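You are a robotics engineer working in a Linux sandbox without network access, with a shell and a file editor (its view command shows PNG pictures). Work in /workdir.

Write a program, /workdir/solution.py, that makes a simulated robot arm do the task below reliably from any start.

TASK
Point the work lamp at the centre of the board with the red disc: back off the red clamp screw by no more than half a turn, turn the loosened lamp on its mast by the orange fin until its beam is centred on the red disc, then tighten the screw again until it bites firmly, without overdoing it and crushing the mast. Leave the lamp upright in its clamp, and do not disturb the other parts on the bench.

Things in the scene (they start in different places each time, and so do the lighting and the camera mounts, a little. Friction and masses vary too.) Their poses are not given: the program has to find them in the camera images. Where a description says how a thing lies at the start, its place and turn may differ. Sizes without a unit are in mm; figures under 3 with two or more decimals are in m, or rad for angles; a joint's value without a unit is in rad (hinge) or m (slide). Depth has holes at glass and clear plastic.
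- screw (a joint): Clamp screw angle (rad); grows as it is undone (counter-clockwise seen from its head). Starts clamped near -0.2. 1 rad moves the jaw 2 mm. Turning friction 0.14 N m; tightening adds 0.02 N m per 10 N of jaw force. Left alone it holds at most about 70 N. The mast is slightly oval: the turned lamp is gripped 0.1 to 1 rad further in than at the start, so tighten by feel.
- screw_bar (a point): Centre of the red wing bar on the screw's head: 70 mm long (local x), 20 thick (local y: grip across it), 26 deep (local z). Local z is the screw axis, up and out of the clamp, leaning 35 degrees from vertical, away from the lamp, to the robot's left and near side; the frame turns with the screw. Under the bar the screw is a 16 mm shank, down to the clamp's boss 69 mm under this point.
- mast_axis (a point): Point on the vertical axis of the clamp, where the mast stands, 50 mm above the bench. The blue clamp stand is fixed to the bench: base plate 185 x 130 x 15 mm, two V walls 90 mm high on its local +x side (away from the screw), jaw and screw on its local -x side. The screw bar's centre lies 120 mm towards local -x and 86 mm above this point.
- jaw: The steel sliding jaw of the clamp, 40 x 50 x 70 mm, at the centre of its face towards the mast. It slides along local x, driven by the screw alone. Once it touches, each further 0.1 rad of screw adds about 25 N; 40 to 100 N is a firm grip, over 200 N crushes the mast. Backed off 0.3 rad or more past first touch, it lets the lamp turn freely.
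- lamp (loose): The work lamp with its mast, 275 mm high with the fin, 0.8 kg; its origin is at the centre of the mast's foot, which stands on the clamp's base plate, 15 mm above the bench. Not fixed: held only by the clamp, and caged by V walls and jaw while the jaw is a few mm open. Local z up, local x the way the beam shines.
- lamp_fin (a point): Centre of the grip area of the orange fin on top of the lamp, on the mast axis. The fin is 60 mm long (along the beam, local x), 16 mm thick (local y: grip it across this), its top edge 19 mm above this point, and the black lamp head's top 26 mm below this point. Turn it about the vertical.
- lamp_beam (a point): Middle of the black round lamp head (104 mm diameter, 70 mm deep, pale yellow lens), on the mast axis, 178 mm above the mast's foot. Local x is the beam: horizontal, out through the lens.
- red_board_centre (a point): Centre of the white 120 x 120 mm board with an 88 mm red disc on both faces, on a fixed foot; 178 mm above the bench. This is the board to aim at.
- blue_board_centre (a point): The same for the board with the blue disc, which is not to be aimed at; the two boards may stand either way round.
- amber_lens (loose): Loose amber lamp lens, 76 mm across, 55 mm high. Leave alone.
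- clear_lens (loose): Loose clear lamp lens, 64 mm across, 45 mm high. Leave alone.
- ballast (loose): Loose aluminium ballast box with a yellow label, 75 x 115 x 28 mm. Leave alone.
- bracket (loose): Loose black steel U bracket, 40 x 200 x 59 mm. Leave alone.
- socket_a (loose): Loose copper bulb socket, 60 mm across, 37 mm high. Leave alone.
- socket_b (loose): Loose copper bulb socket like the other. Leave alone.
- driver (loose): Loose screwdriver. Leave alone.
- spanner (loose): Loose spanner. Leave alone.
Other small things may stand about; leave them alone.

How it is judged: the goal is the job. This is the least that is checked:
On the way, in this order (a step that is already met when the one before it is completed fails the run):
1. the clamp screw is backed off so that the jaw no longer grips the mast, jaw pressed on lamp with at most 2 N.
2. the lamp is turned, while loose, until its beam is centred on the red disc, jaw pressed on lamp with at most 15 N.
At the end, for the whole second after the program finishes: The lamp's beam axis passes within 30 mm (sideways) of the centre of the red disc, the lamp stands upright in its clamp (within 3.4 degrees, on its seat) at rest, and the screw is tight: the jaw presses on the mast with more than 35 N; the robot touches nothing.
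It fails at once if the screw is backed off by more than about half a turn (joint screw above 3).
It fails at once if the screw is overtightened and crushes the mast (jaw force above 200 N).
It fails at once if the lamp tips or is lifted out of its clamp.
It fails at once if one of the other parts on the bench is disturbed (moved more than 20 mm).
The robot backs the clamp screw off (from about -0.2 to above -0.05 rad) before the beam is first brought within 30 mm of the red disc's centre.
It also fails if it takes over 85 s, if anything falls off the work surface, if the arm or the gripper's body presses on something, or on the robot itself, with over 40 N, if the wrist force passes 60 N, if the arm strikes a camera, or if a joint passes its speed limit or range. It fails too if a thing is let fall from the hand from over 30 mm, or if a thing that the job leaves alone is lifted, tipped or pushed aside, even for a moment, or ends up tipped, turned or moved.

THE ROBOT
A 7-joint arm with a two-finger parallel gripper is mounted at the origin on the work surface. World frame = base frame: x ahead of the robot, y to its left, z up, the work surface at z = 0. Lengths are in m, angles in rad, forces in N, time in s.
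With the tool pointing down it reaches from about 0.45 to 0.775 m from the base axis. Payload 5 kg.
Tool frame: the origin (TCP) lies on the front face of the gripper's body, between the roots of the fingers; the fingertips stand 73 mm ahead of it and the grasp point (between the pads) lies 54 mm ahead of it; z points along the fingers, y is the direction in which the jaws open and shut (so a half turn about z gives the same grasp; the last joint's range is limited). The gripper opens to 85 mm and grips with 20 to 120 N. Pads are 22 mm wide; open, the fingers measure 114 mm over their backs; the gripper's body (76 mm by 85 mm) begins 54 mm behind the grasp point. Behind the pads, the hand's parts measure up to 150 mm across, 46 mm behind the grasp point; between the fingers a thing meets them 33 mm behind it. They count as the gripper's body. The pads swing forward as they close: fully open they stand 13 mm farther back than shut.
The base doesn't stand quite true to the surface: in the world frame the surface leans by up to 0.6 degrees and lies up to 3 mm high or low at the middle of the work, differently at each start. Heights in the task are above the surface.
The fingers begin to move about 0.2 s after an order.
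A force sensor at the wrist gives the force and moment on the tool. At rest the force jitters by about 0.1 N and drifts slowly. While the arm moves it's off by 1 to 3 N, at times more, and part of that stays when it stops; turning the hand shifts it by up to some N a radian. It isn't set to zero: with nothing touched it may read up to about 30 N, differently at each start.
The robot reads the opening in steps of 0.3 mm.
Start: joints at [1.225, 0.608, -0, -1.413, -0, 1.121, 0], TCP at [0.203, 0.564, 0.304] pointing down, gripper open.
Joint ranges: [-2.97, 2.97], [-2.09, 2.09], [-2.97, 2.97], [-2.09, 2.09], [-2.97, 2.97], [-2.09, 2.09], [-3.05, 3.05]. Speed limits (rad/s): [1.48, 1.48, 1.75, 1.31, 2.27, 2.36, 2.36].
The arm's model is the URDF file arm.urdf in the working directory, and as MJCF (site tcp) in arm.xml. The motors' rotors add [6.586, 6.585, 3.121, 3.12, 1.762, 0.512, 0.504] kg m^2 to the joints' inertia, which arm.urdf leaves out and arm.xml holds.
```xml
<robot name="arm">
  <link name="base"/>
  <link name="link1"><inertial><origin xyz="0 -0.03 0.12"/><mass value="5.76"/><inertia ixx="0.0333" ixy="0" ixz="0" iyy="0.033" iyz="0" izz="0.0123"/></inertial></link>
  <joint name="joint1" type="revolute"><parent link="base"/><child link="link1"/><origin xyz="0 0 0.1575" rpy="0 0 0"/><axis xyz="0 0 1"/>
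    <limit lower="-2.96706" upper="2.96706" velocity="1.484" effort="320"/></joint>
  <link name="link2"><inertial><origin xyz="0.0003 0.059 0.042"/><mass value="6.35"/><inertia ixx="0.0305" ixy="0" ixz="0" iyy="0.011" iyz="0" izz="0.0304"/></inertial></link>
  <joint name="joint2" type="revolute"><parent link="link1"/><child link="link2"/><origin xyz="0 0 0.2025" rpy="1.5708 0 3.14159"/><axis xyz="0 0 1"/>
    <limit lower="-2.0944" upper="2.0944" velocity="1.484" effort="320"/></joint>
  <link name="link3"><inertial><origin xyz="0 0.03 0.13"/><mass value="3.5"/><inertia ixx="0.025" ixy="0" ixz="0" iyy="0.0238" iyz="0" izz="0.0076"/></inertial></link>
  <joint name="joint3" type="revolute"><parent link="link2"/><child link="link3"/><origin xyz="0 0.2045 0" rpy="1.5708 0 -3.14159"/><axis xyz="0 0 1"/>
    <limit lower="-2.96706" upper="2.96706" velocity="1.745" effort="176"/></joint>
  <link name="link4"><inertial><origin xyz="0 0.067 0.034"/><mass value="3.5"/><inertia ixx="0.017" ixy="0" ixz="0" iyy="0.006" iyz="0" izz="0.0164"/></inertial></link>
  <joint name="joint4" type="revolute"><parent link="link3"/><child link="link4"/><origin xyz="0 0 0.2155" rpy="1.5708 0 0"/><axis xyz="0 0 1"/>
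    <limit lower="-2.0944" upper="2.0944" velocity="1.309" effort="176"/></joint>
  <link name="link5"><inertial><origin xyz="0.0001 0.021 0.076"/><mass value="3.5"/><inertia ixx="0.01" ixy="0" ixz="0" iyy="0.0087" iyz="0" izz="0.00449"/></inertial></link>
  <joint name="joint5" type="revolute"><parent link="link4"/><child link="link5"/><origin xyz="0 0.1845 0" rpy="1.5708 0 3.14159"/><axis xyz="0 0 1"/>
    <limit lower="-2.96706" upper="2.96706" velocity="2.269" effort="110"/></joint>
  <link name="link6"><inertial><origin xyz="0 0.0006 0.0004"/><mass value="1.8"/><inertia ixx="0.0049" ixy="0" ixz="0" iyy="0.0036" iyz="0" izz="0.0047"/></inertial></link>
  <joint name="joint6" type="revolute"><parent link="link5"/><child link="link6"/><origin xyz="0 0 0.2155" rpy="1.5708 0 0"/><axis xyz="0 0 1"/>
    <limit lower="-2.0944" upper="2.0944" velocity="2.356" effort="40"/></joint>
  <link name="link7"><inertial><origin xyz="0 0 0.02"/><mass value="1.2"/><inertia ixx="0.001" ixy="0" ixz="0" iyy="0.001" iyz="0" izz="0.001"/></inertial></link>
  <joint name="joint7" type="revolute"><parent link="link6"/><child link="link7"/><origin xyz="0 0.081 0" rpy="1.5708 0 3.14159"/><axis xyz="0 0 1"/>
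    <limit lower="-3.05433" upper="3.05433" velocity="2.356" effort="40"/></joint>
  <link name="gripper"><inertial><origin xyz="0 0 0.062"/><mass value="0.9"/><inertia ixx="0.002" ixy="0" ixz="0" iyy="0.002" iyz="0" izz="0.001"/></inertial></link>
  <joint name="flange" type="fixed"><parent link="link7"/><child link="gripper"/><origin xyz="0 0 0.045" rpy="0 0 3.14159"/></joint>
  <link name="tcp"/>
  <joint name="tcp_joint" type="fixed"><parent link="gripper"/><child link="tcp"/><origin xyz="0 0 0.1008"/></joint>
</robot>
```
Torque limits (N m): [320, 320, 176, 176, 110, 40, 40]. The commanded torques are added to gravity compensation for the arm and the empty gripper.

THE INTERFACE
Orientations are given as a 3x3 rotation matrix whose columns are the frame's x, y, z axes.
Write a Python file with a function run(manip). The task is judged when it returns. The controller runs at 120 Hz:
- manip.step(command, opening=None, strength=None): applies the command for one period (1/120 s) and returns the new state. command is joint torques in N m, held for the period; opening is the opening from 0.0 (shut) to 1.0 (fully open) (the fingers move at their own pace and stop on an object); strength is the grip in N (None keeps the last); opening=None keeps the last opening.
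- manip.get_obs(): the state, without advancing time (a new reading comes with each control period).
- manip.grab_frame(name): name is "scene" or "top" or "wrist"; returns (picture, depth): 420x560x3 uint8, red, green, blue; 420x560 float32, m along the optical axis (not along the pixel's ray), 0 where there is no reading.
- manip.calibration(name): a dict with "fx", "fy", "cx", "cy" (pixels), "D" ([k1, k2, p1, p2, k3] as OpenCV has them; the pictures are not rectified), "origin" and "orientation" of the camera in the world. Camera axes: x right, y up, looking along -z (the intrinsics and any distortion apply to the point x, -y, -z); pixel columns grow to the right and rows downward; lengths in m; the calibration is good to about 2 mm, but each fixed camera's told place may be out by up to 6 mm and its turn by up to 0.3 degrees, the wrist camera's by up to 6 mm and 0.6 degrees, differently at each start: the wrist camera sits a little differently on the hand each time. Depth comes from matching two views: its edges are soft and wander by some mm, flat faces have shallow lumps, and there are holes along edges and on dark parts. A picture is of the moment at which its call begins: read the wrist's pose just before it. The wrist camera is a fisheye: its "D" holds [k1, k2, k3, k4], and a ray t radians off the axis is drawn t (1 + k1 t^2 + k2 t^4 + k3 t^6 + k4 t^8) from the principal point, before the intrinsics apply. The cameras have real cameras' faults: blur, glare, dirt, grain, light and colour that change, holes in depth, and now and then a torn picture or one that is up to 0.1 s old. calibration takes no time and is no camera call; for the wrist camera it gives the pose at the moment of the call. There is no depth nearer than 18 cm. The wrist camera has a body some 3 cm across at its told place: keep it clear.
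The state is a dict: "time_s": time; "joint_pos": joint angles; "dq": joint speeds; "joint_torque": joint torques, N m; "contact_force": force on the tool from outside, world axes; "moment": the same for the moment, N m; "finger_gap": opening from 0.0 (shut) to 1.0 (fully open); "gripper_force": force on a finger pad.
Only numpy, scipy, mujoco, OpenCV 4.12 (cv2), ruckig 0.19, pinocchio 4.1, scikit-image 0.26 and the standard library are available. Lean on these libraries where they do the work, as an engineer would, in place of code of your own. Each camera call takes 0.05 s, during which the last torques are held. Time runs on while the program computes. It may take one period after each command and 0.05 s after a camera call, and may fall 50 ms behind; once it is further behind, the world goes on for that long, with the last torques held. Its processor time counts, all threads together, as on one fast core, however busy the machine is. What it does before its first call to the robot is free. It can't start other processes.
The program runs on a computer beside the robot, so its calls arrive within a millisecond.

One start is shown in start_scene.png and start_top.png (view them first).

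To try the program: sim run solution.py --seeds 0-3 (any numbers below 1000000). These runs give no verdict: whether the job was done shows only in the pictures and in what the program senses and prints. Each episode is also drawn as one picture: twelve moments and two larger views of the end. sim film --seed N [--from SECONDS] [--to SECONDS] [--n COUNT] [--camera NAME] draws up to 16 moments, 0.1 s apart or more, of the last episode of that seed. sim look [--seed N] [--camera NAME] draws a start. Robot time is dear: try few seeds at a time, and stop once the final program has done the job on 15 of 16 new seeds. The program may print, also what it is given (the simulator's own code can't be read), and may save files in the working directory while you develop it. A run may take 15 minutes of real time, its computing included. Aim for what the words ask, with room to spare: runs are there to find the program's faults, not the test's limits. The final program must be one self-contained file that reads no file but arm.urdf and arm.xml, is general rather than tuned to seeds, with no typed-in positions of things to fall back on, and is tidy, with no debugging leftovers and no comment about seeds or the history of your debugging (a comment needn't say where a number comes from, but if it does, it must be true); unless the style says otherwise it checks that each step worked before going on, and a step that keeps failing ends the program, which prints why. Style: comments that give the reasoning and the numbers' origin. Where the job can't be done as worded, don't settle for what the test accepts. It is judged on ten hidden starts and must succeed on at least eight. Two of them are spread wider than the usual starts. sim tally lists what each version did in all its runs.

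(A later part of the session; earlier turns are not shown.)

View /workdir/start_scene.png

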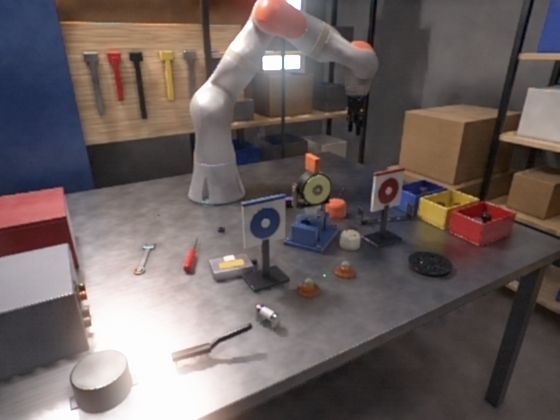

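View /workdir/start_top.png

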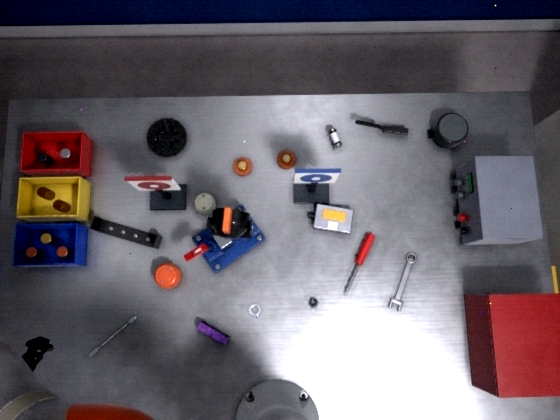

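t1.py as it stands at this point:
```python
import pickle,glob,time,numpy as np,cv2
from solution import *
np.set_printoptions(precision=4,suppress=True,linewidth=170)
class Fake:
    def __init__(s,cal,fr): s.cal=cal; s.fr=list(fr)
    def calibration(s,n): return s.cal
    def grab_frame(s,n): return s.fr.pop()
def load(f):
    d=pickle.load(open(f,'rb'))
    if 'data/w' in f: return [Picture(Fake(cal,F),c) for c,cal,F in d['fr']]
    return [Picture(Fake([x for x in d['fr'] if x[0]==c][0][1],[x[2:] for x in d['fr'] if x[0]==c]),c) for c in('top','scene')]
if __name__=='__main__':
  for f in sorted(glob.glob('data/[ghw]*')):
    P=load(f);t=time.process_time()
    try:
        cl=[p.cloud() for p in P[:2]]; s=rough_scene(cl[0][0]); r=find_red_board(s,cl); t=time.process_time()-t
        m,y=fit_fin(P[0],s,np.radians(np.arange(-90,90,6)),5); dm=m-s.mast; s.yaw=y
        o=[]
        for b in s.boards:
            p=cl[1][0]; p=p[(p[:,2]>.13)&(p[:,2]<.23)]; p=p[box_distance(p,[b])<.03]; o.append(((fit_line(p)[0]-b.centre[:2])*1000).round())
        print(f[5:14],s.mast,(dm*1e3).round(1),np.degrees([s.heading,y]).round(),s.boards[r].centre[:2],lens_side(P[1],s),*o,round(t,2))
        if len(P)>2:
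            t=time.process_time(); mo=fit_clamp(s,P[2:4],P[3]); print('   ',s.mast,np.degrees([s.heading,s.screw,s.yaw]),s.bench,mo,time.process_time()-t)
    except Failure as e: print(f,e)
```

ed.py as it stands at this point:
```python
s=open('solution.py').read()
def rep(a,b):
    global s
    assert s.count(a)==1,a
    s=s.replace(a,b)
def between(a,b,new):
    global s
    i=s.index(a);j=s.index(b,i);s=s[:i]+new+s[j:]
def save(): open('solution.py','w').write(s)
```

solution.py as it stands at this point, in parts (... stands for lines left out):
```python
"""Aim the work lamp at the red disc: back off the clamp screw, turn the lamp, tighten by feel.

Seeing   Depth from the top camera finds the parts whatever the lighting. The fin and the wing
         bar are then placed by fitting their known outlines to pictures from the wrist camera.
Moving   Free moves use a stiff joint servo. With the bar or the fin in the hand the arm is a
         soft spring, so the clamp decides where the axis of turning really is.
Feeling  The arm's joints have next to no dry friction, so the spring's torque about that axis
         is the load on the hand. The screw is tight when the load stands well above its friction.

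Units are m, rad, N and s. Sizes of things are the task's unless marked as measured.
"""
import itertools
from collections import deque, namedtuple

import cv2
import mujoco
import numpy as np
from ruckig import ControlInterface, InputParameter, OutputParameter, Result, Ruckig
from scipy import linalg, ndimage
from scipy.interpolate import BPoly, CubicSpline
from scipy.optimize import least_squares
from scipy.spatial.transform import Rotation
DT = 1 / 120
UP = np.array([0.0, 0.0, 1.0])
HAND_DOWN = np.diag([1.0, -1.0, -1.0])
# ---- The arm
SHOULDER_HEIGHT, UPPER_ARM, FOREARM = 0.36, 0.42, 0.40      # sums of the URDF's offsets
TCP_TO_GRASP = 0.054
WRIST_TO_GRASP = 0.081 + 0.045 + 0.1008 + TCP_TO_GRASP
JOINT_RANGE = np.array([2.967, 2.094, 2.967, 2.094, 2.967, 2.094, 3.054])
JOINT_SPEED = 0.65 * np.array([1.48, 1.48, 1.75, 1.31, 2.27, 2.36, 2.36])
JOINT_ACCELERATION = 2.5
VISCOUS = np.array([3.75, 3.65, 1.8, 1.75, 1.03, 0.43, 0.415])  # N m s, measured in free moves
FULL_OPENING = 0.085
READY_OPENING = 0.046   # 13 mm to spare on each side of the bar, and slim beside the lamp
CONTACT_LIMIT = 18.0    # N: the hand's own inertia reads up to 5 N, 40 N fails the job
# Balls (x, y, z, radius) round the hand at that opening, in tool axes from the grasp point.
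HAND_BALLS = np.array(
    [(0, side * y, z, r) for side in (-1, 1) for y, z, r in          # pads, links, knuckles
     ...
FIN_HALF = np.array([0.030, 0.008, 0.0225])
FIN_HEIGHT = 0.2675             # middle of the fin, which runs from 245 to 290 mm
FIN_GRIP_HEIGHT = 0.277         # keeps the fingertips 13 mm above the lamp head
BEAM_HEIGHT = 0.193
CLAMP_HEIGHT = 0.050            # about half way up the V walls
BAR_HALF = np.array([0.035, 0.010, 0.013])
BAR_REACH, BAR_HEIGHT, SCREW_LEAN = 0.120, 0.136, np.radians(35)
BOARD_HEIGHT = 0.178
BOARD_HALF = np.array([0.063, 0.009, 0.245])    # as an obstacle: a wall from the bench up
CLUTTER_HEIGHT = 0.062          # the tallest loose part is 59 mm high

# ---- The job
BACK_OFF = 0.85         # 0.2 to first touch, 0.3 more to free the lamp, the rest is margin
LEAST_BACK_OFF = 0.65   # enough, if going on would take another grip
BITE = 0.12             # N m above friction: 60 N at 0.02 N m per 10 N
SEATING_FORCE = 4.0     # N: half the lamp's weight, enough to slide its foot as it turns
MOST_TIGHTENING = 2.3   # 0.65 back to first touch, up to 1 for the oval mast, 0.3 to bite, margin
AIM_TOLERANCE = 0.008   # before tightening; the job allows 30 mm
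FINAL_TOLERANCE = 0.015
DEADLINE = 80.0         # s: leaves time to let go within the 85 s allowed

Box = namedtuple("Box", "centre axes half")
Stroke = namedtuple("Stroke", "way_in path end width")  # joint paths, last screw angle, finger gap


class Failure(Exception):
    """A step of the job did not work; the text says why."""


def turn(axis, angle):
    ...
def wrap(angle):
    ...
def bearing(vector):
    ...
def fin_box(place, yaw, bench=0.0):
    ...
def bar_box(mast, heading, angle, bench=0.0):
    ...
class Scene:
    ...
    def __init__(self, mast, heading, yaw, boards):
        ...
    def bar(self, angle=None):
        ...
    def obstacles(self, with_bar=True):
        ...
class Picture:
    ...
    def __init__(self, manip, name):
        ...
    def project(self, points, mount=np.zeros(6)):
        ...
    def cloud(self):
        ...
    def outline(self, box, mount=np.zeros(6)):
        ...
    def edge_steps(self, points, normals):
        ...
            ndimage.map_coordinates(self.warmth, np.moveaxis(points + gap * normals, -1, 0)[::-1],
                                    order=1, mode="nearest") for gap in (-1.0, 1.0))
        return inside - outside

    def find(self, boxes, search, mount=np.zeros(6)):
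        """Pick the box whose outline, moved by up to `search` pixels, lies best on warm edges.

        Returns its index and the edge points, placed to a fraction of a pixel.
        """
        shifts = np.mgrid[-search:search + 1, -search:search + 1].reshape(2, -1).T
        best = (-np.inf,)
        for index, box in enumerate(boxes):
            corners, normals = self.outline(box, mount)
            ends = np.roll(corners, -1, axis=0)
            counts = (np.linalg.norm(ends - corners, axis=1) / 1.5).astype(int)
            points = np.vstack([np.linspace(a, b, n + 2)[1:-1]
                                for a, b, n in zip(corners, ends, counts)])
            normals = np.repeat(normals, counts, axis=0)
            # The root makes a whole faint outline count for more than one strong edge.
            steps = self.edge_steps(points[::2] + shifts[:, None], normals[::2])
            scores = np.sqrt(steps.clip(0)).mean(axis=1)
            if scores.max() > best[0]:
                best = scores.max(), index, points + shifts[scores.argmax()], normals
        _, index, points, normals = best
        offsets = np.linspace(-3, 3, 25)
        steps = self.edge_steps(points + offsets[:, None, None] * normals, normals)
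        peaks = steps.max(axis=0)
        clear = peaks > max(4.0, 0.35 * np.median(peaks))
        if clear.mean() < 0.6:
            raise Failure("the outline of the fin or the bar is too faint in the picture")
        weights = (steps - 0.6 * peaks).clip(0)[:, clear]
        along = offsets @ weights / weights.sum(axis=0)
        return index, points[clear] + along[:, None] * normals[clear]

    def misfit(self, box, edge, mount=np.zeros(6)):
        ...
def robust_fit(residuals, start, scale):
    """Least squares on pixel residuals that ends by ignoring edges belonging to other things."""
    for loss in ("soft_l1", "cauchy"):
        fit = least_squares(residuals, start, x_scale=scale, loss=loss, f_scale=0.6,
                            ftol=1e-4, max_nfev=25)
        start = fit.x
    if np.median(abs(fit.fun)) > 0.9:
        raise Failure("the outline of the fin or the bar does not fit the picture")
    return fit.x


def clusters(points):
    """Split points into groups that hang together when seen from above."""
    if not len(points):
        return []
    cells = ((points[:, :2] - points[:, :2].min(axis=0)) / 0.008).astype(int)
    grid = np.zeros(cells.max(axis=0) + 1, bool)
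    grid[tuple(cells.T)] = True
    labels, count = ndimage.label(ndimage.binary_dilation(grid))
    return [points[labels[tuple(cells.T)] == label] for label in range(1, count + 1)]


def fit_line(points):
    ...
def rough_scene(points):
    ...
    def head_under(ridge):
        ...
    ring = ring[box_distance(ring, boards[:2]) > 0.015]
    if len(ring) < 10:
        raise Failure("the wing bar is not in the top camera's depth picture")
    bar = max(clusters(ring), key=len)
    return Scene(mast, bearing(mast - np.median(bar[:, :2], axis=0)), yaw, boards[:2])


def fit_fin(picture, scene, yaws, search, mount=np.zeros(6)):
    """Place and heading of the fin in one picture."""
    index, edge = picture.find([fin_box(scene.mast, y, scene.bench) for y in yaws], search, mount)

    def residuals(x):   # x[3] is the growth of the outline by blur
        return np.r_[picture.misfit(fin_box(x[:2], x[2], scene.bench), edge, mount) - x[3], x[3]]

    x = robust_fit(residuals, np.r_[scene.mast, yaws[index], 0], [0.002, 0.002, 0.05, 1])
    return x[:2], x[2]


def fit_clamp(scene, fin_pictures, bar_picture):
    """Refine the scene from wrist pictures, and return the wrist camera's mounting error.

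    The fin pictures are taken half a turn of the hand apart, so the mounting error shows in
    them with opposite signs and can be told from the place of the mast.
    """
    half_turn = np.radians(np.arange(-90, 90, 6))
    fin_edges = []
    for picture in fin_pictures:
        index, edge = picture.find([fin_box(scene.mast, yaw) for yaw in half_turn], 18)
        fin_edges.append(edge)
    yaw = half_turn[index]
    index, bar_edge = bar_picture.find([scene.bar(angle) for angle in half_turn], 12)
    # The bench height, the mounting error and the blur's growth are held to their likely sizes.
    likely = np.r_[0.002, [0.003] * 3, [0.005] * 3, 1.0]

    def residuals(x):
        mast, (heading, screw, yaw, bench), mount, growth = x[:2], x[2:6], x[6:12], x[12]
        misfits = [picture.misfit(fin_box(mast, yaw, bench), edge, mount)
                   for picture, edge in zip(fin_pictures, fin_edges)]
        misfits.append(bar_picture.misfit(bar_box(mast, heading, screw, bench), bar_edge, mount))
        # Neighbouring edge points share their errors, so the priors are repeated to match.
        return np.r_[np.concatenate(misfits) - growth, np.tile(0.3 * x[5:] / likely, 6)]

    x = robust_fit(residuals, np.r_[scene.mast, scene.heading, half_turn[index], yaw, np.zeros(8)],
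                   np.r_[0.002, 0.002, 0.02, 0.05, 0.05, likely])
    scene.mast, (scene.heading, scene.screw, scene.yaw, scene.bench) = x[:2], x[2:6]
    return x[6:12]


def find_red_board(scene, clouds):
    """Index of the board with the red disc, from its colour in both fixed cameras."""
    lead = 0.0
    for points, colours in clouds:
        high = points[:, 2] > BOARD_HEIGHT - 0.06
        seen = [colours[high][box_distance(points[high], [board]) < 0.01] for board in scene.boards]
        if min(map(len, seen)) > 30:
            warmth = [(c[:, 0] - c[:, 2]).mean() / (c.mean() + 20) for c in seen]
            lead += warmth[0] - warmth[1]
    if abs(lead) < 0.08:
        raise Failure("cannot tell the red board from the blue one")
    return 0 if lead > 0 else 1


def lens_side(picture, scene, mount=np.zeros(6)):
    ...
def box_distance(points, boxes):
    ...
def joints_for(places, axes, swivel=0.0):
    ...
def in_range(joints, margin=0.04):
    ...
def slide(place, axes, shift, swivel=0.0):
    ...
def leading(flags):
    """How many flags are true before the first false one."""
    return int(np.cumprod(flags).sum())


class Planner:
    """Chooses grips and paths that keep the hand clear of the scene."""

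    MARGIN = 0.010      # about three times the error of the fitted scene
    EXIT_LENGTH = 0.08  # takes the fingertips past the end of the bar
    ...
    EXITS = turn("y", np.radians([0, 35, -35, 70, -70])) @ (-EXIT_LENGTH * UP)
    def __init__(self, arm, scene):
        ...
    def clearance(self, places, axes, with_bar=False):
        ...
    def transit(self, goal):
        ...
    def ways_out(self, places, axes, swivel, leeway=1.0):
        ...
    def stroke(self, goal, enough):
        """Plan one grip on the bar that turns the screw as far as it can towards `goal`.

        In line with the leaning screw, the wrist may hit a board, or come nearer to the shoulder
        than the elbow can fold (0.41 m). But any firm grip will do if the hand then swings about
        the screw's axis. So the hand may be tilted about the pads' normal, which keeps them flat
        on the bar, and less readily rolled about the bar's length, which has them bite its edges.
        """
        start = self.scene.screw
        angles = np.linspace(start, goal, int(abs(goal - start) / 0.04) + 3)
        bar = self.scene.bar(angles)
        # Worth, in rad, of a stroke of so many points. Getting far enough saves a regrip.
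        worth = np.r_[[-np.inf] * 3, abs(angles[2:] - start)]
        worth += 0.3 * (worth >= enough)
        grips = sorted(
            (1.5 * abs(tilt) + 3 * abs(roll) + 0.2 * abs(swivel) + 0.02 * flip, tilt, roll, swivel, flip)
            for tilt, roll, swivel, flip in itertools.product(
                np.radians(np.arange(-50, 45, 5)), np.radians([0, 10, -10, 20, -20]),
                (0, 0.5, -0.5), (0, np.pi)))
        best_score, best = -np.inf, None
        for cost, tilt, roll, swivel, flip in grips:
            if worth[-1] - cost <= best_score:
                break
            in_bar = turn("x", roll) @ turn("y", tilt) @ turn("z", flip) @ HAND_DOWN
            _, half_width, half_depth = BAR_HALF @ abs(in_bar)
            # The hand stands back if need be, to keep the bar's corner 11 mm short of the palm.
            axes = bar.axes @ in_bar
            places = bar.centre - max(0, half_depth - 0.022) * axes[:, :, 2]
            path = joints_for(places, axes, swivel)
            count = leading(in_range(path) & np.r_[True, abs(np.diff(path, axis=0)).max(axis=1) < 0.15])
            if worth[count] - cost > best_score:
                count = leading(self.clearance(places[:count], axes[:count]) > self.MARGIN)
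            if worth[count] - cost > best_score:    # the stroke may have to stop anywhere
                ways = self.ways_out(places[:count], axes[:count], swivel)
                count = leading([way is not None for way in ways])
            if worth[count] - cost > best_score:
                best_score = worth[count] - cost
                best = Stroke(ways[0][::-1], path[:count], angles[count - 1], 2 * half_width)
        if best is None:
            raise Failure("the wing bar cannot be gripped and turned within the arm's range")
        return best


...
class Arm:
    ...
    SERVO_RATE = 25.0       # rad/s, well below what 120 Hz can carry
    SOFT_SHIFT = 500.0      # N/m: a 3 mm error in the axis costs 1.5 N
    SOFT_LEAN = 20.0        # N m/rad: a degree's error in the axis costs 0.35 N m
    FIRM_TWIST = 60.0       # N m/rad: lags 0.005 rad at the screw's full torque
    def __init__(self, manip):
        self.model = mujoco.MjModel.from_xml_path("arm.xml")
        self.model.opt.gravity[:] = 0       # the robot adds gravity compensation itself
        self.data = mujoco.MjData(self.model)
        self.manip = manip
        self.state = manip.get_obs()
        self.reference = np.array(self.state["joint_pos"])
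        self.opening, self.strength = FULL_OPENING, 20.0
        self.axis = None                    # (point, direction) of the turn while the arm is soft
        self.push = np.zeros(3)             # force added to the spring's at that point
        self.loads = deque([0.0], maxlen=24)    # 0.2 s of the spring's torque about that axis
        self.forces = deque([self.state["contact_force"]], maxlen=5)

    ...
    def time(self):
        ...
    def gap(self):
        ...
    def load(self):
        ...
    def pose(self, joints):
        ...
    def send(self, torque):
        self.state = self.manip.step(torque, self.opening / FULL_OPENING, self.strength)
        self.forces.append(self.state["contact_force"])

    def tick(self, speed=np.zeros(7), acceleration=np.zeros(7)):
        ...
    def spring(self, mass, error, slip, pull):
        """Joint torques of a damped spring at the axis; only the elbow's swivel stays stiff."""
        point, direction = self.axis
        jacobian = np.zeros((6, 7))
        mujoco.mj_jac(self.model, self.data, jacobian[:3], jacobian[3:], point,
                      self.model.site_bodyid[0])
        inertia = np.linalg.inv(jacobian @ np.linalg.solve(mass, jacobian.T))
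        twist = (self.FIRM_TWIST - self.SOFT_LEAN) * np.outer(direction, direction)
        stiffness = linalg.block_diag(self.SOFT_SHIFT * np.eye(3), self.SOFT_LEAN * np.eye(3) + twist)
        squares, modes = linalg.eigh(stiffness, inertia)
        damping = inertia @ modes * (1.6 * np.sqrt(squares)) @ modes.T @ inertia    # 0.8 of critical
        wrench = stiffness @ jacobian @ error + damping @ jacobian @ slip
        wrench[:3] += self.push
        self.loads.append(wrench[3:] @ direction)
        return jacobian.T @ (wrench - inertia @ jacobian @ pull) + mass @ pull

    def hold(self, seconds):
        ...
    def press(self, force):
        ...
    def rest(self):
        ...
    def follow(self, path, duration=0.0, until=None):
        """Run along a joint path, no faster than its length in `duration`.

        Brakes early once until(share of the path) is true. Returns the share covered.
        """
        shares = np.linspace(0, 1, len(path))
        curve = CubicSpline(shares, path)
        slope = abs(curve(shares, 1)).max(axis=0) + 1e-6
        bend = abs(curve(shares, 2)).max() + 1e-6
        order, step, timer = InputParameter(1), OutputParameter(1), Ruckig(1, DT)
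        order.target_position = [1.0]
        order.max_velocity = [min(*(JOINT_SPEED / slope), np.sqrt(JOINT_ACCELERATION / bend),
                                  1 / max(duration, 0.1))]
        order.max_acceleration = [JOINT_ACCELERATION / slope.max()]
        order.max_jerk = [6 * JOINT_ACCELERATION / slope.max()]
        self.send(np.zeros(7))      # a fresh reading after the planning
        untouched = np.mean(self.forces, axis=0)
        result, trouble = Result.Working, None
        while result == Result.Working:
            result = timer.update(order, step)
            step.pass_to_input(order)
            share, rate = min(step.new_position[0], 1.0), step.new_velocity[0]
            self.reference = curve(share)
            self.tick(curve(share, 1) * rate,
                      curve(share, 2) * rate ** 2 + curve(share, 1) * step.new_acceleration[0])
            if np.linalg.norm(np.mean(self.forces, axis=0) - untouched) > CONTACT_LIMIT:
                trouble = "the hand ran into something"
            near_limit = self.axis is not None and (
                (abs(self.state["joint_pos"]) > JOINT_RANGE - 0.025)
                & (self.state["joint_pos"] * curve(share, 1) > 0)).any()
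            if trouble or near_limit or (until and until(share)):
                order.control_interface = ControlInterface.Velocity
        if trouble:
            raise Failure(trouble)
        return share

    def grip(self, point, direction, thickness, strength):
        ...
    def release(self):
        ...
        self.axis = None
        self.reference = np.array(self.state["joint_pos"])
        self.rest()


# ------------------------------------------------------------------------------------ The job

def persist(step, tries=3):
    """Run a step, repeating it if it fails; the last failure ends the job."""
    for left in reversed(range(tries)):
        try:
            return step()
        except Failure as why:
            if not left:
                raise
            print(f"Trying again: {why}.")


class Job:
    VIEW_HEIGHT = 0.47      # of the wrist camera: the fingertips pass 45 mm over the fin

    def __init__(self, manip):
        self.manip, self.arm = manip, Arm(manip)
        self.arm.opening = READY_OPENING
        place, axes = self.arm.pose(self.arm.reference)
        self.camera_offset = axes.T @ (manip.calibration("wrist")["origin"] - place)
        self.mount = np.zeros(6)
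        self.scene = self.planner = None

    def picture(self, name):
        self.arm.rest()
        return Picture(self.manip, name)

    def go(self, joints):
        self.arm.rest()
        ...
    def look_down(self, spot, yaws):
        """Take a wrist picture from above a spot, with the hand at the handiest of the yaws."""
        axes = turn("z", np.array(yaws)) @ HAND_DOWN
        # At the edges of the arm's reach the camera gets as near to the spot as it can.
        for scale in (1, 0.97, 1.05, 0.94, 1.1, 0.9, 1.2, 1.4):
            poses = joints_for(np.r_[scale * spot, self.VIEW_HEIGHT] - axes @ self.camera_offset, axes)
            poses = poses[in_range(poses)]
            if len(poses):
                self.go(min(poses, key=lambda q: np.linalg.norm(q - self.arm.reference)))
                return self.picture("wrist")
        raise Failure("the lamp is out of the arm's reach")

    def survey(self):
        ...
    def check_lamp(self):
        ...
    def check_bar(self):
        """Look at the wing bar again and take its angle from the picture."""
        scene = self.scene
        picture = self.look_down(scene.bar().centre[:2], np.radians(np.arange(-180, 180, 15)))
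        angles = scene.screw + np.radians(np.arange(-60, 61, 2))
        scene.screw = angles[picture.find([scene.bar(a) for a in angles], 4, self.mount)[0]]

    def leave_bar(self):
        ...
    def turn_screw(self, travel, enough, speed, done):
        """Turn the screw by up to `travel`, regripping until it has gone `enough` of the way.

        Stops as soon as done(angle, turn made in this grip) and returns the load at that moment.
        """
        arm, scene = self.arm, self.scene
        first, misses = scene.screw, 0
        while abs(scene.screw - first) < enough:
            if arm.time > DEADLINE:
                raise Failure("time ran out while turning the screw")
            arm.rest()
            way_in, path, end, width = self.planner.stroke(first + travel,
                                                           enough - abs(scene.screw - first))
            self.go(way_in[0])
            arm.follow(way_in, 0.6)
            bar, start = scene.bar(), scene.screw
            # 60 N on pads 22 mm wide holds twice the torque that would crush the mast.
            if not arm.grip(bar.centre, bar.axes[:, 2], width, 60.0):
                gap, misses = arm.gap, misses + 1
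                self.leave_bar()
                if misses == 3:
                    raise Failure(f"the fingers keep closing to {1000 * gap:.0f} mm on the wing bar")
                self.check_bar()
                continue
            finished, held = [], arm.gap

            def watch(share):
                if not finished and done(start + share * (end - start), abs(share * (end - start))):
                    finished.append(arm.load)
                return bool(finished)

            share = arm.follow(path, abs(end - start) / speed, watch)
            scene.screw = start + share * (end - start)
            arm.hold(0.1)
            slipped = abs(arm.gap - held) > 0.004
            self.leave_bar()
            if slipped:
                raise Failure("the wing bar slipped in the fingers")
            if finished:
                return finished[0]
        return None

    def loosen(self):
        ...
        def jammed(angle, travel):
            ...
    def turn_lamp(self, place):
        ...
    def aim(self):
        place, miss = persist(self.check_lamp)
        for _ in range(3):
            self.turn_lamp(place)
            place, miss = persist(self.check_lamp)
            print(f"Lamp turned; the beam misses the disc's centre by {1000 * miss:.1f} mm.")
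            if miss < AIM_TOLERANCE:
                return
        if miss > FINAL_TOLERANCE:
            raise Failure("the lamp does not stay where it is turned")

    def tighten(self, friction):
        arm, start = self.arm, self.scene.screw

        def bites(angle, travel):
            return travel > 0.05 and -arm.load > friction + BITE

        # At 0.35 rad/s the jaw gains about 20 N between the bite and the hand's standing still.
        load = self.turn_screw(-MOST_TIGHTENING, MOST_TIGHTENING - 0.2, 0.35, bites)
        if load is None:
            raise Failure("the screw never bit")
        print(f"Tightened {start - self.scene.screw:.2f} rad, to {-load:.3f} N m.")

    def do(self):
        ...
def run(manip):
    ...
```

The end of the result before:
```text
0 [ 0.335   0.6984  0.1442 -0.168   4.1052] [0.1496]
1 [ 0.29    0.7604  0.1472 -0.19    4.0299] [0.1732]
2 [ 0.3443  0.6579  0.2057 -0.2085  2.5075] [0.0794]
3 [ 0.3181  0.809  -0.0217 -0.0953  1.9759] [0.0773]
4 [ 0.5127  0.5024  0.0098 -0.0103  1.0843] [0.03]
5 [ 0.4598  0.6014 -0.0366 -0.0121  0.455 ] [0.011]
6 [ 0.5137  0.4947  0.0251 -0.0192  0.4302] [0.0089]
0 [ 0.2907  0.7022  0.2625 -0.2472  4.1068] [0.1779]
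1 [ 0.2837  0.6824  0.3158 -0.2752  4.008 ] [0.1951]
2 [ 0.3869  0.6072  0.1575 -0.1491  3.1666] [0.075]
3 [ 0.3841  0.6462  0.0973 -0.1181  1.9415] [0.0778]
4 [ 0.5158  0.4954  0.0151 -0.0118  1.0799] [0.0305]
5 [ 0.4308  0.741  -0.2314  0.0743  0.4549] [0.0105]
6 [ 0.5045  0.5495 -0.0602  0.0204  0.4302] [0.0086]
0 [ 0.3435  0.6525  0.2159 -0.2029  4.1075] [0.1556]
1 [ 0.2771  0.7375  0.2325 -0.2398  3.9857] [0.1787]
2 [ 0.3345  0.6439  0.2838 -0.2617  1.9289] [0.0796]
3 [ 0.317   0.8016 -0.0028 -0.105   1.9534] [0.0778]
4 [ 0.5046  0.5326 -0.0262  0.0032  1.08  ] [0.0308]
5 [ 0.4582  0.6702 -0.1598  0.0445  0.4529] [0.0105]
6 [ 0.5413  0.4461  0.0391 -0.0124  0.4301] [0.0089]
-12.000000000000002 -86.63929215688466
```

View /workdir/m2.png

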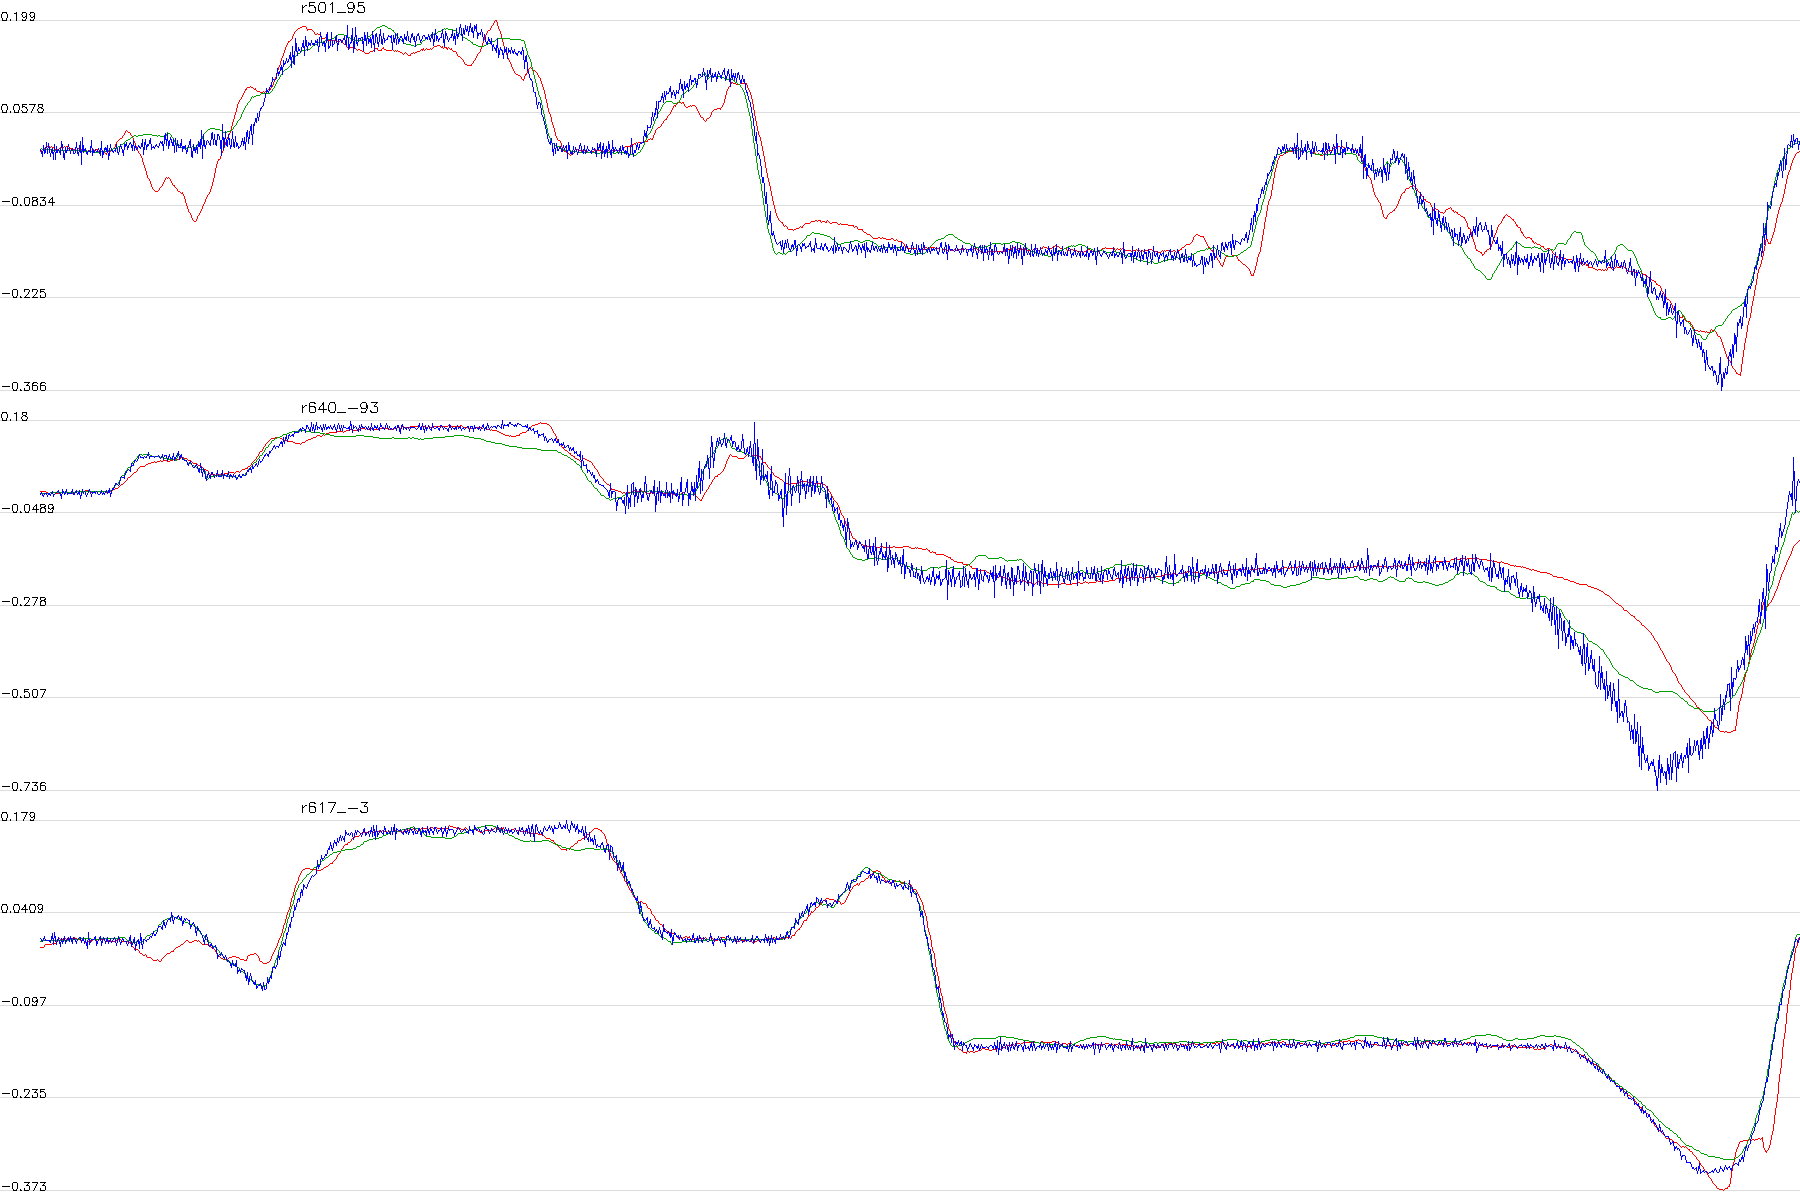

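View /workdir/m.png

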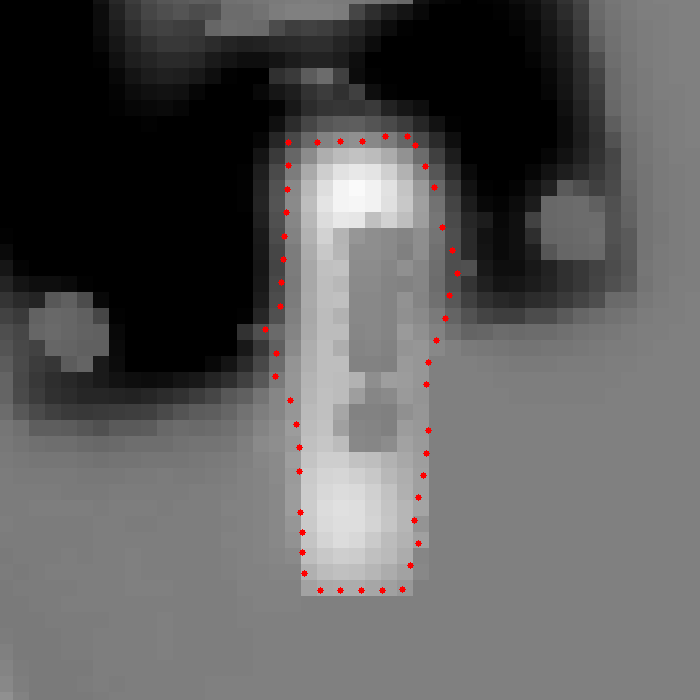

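```bash
cd /workdir; cat > t4.py <<'E'
from t1 import *
import solution,sys
rows=[]
for f in sorted(glob.glob('data/r[0-9]*.pkl')):
    d=pickle.load(open(f,'rb'));P=[Picture(Fake(cal,F),c) for c,cal,F in d['fr'][:5]]
    s=rough_scene(P[0].cloud()[0]);h0=s.heading;mo=fit_clamp(s,P[2:4],P[4]);print(f,s.mast,np.degrees([h0,s.heading,s.screw,s.yaw]).round(1),round(s.bench,4),(mo*1e3).round(1))
    p=P[4];im=cv2.resize(p.colour.astype(np.uint8)[...,::-1],None,fx=8,fy=8,interpolation=cv2.INTER_CUBIC);o=(p.outline(s.bar(),mo)[0]+.5)*8
    cv2.polylines(im,[o.astype(np.int32)],True,(0,255,0));rows.append(cv2.getRectSubPix(im,(300,340),tuple(map(float,o.mean(0)))))
while len(rows)%6: rows.append(rows[0]*0)
cv2.imwrite('m.png',np.vstack([np.hstack(rows[i:i+6]) for i in range(0,len(rows),6)]))
E
python3 t4.py
```

View /workdir/m.png

```text
data/r501_95.pkl [0.5019 0.0955] [-27.9 -26.8 -12.9  28. ] 0.0008 [-2.6 -0.1  1.9  0.4 -0.9  0.1]
data/r617_-3.pkl [ 0.618  -0.0037] [-29.7 -30.2  -8.5  18.2] -0.0016 [-0.4  1.4 -4.  -0.8  0.2  0. ]
data/r640_-93.pkl [ 0.6408 -0.0931] [-86.6 -86.   -1.2 -31.2] -0.001 [ -1.7   0.3 -14.1  -2.4  -1.5  -0.9]
data/r711_-15.pkl [ 0.7117 -0.0155] [-62.2 -60.2  -8.3 -12.5] -0.0019 [-0.3  2.9 -5.5  1.  -0.4  0.1]
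```

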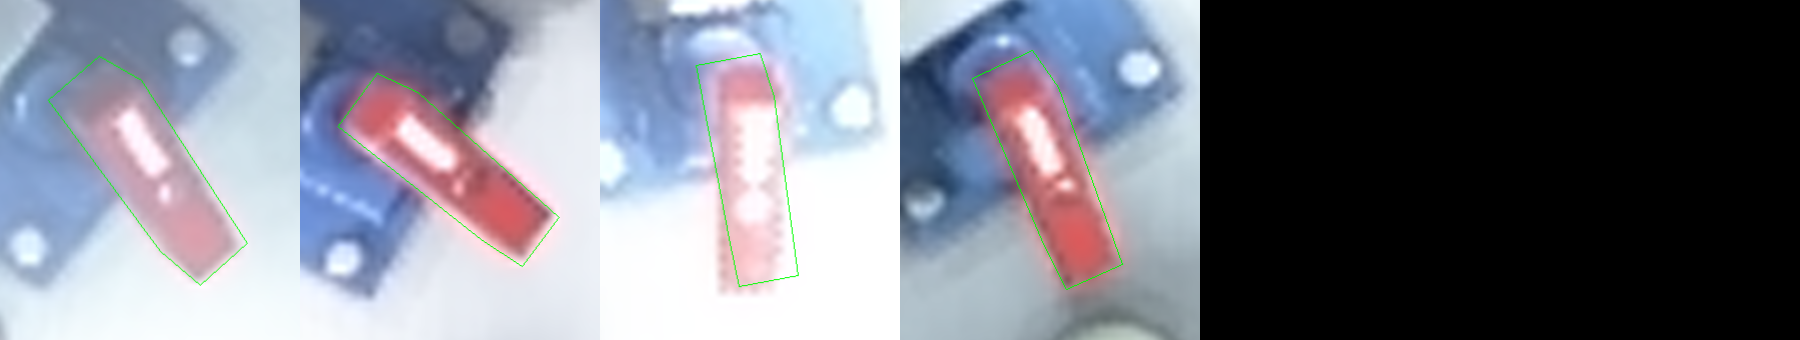

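```bash
cd /workdir; python3 - <<'E'
from ed import *
rep('Stroke = namedtuple(','Sighting = namedtuple("Sighting", "index centre edge")  # which box fitted, and where, in pixels\nStroke = namedtuple(')
rep("""        Returns its index and the edge points, placed to a fraction of a pixel.
""","""        The edge points along that outline are then placed to a fraction of a pixel.
""")
rep("""                best = scores.max(), index, points + shifts[scores.argmax()], normals
        _, index, points, normals = best
""","""                best = scores.max(), index, shifts[scores.argmax()], points, normals
        _, index, shift, points, normals = best
        points = points + shift
""")
between("        return index, points[clear]","def clusters",'''        return Sighting(index, self.project(boxes[index].centre, mount)[0] + shift,
                        points[clear] + along[:, None] * normals[clear])

    def misfit(self, box, sighting, mount, growth, fine):
        """Pixel errors of a box's centre or, if `fine`, of its outline grown by blur and glare."""
        if not fine:
            return self.project(box.centre, mount)[0] - sighting.centre
        corners, normals = self.outline(box, mount)
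        return (sighting.edge @ normals.T - (corners * normals).sum(axis=1)).max(axis=1) - growth


def robust_fit(residuals, start, scale):
    """Least squares on residuals(x, fine), in pixels.

    Centres come first, as the outline of a thin part can settle on the wrong side's edge points.
    The last pass ignores edges that belong to other things.
    """
    for fine, loss in ((False, "linear"), (True, "soft_l1"), (True, "cauchy")):
        fit = least_squares(residuals, start, x_scale=scale, loss=loss, f_scale=0.6,
                            ftol=1e-4, max_nfev=25, args=(fine,))
        start = fit.x
    if np.median(abs(fit.fun)) > 0.9:
        raise Failure("the outline of the fin or the bar does not fit the picture")
    return fit.x


''')
between("def fit_fin(","def find_red_board",'''def fit_fin(picture, scene, yaws, search, mount=np.zeros(6)):
    """Place and heading of the fin in one picture."""
    seen = picture.find([fin_box(scene.mast, yaw, scene.bench) for yaw in yaws], search, mount)

    def residuals(x, fine):
        place, yaw, growth = x[:2], x[2], x[3]
        return np.r_[picture.misfit(fin_box(place, yaw, scene.bench), seen, mount, growth, fine),
                     0.3 * growth, 0.1 * (yaw - yaws[seen.index])]

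    x = robust_fit(residuals, np.r_[scene.mast, yaws[seen.index], 0], [0.002, 0.002, 0.05, 1])
    return x[:2], x[2]


def fit_clamp(scene, fin_pictures, bar_picture):
    """Refine the scene from wrist pictures, and return the wrist camera's mounting error.

    The fin pictures are taken half a turn of the hand apart, so the mounting error shows in
    them with opposite signs and can be told from the place of the mast.
    """
    angles = np.radians(np.arange(-90, 90, 6))
    fins = [picture.find([fin_box(scene.mast, yaw) for yaw in angles], 18) for picture in fin_pictures]
    bar = bar_picture.find([scene.bar(angle) for angle in angles], 12)
    start = np.r_[scene.mast, scene.heading, angles[bar.index], angles[fins[0].index], np.zeros(10)]
    # How far each unknown is likely to be from its start, in the order unpacked below.
    likely = np.r_[0.02, 0.02, 0.2, 0.2, 0.2, 0.002, [0.003] * 3, [0.005] * 3, [2.0] * 3]

    def residuals(x, fine):
        mast, (heading, screw, yaw, bench), mount, growths = x[:2], x[2:6], x[6:12], x[12:]
        boxes = [fin_box(mast, yaw, bench)] * 2 + [bar_box(mast, heading, screw, bench)]
        misfits = [picture.misfit(box, seen, mount, growth, fine) for picture, box, seen, growth
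                   in zip([*fin_pictures, bar_picture], boxes, [*fins, bar], growths)]
        # Neighbouring edge points share their errors, so the priors are repeated to match.
        return np.r_[np.concatenate(misfits), np.tile(0.3 * (x - start) / likely, 10 if fine else 1)]

    x = robust_fit(residuals, start, likely)
    scene.mast, (scene.heading, scene.screw, scene.yaw, scene.bench) = x[:2], x[2:6]
    return x[6:12]


''')
rep("4, self.mount)[0]]","4, self.mount).index]")
# the fit check must look at the picture's residuals only
rep("""    if np.median(abs(fit.fun)) > 0.9:
""","""    if (abs(fit.fun) > 2).mean() > 0.2:
""")
# planner
rep("""            count = leading(in_range(path) & np.r_[True, abs(np.diff(path, axis=0)).max(axis=1) < 0.15])
""","""            rates = abs(np.diff(path, axis=0)).max(axis=1) / abs(angles[1] - angles[0])
            count = leading(in_range(path) & np.r_[True, rates < self.MOST_RATE])
""")
rep("    EXIT_LENGTH = 0.08","    MOST_RATE = 1.5     # joint rad per screw rad: faster joints blur the feel and slow the stop\n    EXIT_LENGTH = 0.08")
# observer
rep("np.array([3.75, 3.65, 1.8, 1.75, 1.03, 0.43, 0.415])","np.array([4.05, 4.0, 1.92, 1.92, 1.07, 0.45, 0.425])")
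rep("""Feeling  The arm's joints have next to no dry friction, so the spring's torque about that axis
         is the load on the hand. The screw is tight when the load stands well above its friction.""",
"""Feeling  The arm's joints have next to no dry friction, so the motor torque that the arm's own
         motion does not use up is the load on the hand. (The wrist sensor's moment shifts with
         the hand's attitude by more than the screw's whole torque, so it only guards against
         knocks.) The screw is tight when the load stands well above its friction.""")
rep("""        self.loads = deque([0.0], maxlen=24)    # 0.2 s of the spring's torque about that axis
""","""        self.loads = deque([0.0], maxlen=24)    # 0.2 s of the torque put out about that axis
        self.past = deque(maxlen=2)         # joint angles and the torque sent at them
""")
rep("""        self.state = self.manip.step(""","""        self.past.append((self.state["joint_pos"], torque))
        self.state = self.manip.step(""")
rep("""        self.loads.append(wrench[3:] @ direction)
""","""        # The load is the last period's torque less what went into the motion. Differences of the
        # joint angles are used, as they are much quieter than the reported speeds.
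        (first, early), (middle, late), last = *self.past, self.state["joint_pos"]
        spare = ((early + late) / 2 - self.data.qfrc_bias - VISCOUS * (last - first) / (2 * DT)
                 - mass @ (last - 2 * middle + first) / DT ** 2)
        self.loads.append((inertia @ jacobian @ np.linalg.solve(mass, spare))[3:] @ direction)
""")
rep("""            result = timer.update(order, step)
            step.pass_to_input(order)
            share, rate = min(step.new_position[0], 1.0), step.new_velocity[0]
            self.reference = curve(share)
            self.tick(curve(share, 1) * rate,
                      curve(share, 2) * rate ** 2 + curve(share, 1) * step.new_acceleration[0])
""","""            rate = order.current_velocity[0]
            result = timer.update(order, step)
            step.pass_to_input(order)
            gain = (step.new_velocity[0] - rate) / DT
            self.tick(curve(share, 1) * rate, curve(share, 2) * rate ** 2 + curve(share, 1) * gain)
            share = min(step.new_position[0], 1.0)
            self.reference = curve(share)
""")
rep("result, trouble = Result.Working, None","result, trouble, share = Result.Working, None, 0.0")
rep("""        self.send(np.zeros(7))      # a fresh reading after the planning
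""","""        self.hold(0.05)             # takes up any drift during the planning
""")
rep("BITE = 0.12             # N m above friction: 60 N","BITE = 0.11             # N m above friction: 55 N")
rep("jaw gains about 20 N","jaw gains about 25 N")
# retries from another viewpoint
between("def persist(","class Job:","")
rep("        self.mount = np.zeros(6)\n","        self.mount = np.zeros(6)\n        self.dodge = np.zeros(3)    # of the wrist camera from straight above what it looks at\n")
rep("    def picture(self, name):",'''    def persist(self, looking):
        """Run a step that looks at something; if it fails, look again from a little to one side.

        That moves the part off a dirty patch of the lens, or glare off the part.
        """
        for dodge in ([0, 0.03, 0], [0, -0.03, 0], None):
            try:
                return looking()
            except Failure as why:
                if dodge is None:
                    raise
                print(f"Looking again: {why}.")
                self.dodge = np.array(dodge)

    def picture(self, name):''')
rep("poses = joints_for(np.r_[scale * spot, self.VIEW_HEIGHT] - axes @ self.camera_offset, axes)","camera = np.r_[scale * spot, self.VIEW_HEIGHT]\n            poses = joints_for(camera + axes @ (self.dodge - self.camera_offset), axes)")
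import ed
ed.s=ed.s.replace(" persist(self."," self.persist(self.").replace("                self.check_bar()","                self.persist(self.check_bar)")
save()
E
python3 t4.py; python3 t2.py | grep -v '^0.46' | cut -c1-130
```

View /workdir/m.png

```text
data/r501_95.pkl [0.5019 0.0955] [-27.9 -26.8 -12.9  28. ] 0.0006 [-2.6 -0.   1.6  0.2 -0.9 -0.1]
data/r617_-3.pkl [ 0.618  -0.0037] [-29.7 -30.2  -8.1  18.2] -0.0015 [-0.7  1.3 -4.  -1.   1.8  0.7]
data/r640_-93.pkl [ 0.6408 -0.093 ] [-86.6 -86.5 -10.  -31.2] -0.0012 [ -1.8   1.5 -13.2   5.   -1.5  -0.4]
data/r711_-15.pkl [ 0.7116 -0.0155] [-62.2 -60.2  -8.3 -12.4] -0.0019 [-0.3  2.7 -5.   1.2 -0.4  0.1]
[ 0.6266 -0.0491] -75 +10°:0.85 | +0°s:-1.79 -0°:-0.51 | 0.29
[ 0.6177 -0.0071] -29 +15°:0.85 | +5°r10:-1.83 -15°:-0.47 | 0.16
[0.6565 0.0442] -56 +0°:0.85 | +5°f:-2.30 | 0.07
[ 0.6466 -0.0923] -87 +10°:0.85 | +10°s:-1.72 +10°f:-0.55 | 0.19
[0.6269 0.0157] -70 +0°:0.85 | +0°f:-2.30 | 0.08
[ 0.7053 -0.0176] -61 +0°:0.85 | +15°fs:-2.30 | 0.11
[0.509  0.0988] -28 +5°r20:0.85 | +5°r20:-1.48 -30°f:-0.82 | 0.21
[ 0.6148 -0.0069] -76 +0°:0.85 | +0°f:-2.30 | 0.07
[ 0.5426 -0.0872] -58 +15°:0.85 | +0°fr-10:-2.30 | 0.1
[0.4972 0.0345] -61 +0°:0.85 | +0°f:-2.30 | 0.08
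[0.6672 0.056 ] -83 -0°:0.85 | +0°s:-1.72 -0°f:-0.58 | 0.11
[ 0.5613 -0.0004] -35 +10°r10:0.85 | +0°r20:-1.91 -15°:-0.39 | 0.16
[ 0.5406 -0.0522] -72 +0°:0.85 | +0°f:-2.30 | 0.08
[ 0.4733 -0.0207] -71 +0°:0.85 | +0°f:-2.30 | 0.08
[ 0.5467 -0.0164] -44 +5°r10:0.85 | +0°r20:-2.22 | 0.13
[0.6235 0.062 ] -61 +0°:0.85 | +0°f:-2.30 | 0.06
[ 0.5762 -0.0839] -72 +0°:0.85 | +0°f:-2.30 | 0.07
[0.6038 0.0537] -76 +0°sr-20:0.85 | +0°fsr20:-1.79 -0°:-0.51 | 0.28
[ 0.4674 -0.1073] -81 +0°:0.85 | +0°f:-2.30 | 0.08
[0.5489 0.0017] -43 +0°r10:0.85 | +0°fr-20:-2.30 | 0.1
[ 0.4893 -0.0002] -56 +0°r10:0.85 | -5°fr-10:-2.30 | 0.11
[ 0.6787 -0.0014] -69 +30°f:0.81 | +30°fs:-1.48 -0°sr-10:-0.78 | 0.3
[ 0.5584 -0.0442] -61 +0°:0.85 | +0°f:-2.30 | 0.06
[ 0.615  -0.0433] -68 +0°:0.85 | +5°f:-2.30 | 0.09
[0.6571 0.0461] -63 +0°:0.85 | +0°f:-2.30 | 0.07
[0.6932 0.0589] -51 +10°:0.70 | +10°s:-1.83 -0°:-0.47 | 0.39
0.5 -0.12 -15 0.394 the wing bar cannot be gripped and turned within the arm's range 0.6499999999999999
0.5 -0.12 -30 0.401 the wing bar cannot be gripped and turned within the arm's range -0.16864406779661018
0.5 -0.12 -50 0.424 +10°r20:0.85 | +10°r20:-1.17 -45°f:-1.13 | 0.2
0.5 -0.12 -100 0.521 +0°:0.85 | +0°f:-2.30 | 0.02
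0.5 0.12 -15 0.413 +35°fr-10:0.85 | +35°f:-0.55 +35°fr-10:-0.31 +25°r20:-0.15 -45°sr20:-1.29 | 0.18
0.5 0.12 -30 0.435 +0°r20:0.85 | +0°r20:-1.87 -15°:-0.43 | 0.15
0.5 0.12 -50 0.473 +0°:0.85 | +0°f:-2.30 | 0.02
0.5 0.12 -100 0.573 -0°:0.85 | +0°f:-2.30 | 0.02
0.55 -0.12 -15 0.443 the wing bar cannot be gripped and turned within the arm's range -0.89818401937046
0.55 -0.12 -30 0.45 +35°f:0.85 | +35°f:-1.01 +40°:-0.19 -50°sr20:-1.10 | 0.2
0.55 -0.12 -50 0.474 +5°r10:0.85 | +0°r20:-2.03 | 0.15
0.55 -0.12 -100 0.571 +0°:0.85 | +0°f:-2.30 | 0.02
0.55 0.12 -15 0.46 +30°f:0.85 | +15°r20:-1.52 -35°:-0.78 | 0.2
0.55 0.12 -30 0.481 +0°r10:0.85 | +0°fr-10:-2.07 | 0.09
0.55 0.12 -50 0.518 +0°:0.85 | +0°f:-2.30 | 0.02
0.55 0.12 -100 0.619 -0°:0.85 | +20°f:-2.30 | 0.06
0.74 -0.12 -15 0.63 +0°s:0.85 | +0°fs:-2.30 | 0.02
0.74 -0.12 -30 0.639 +0°:0.85 | +0°f:-2.30 | 0.02
0.74 -0.12 -50 0.663 +0°:0.85 | +0°f:-2.30 | 0.02
0.74 -0.12 -100 0.761 +5°:0.85 | -0°f:-2.30 | 0.06
0.74 0.12 -15 0.642 +0°:0.85 | +0°f:-2.30 | 0.02
0.74 0.12 -30 0.661 +0°:0.85 | +0°f:-2.30 | 0.02
0.74 0.12 -50 0.696 +0°:0.85 | +10°f:-2.30 | 0.05
0.74 0.12 -100 0.797 +15°r-20:0.85 | +15°r-20:-0.97 +20°f:-1.06 | 0.2
```

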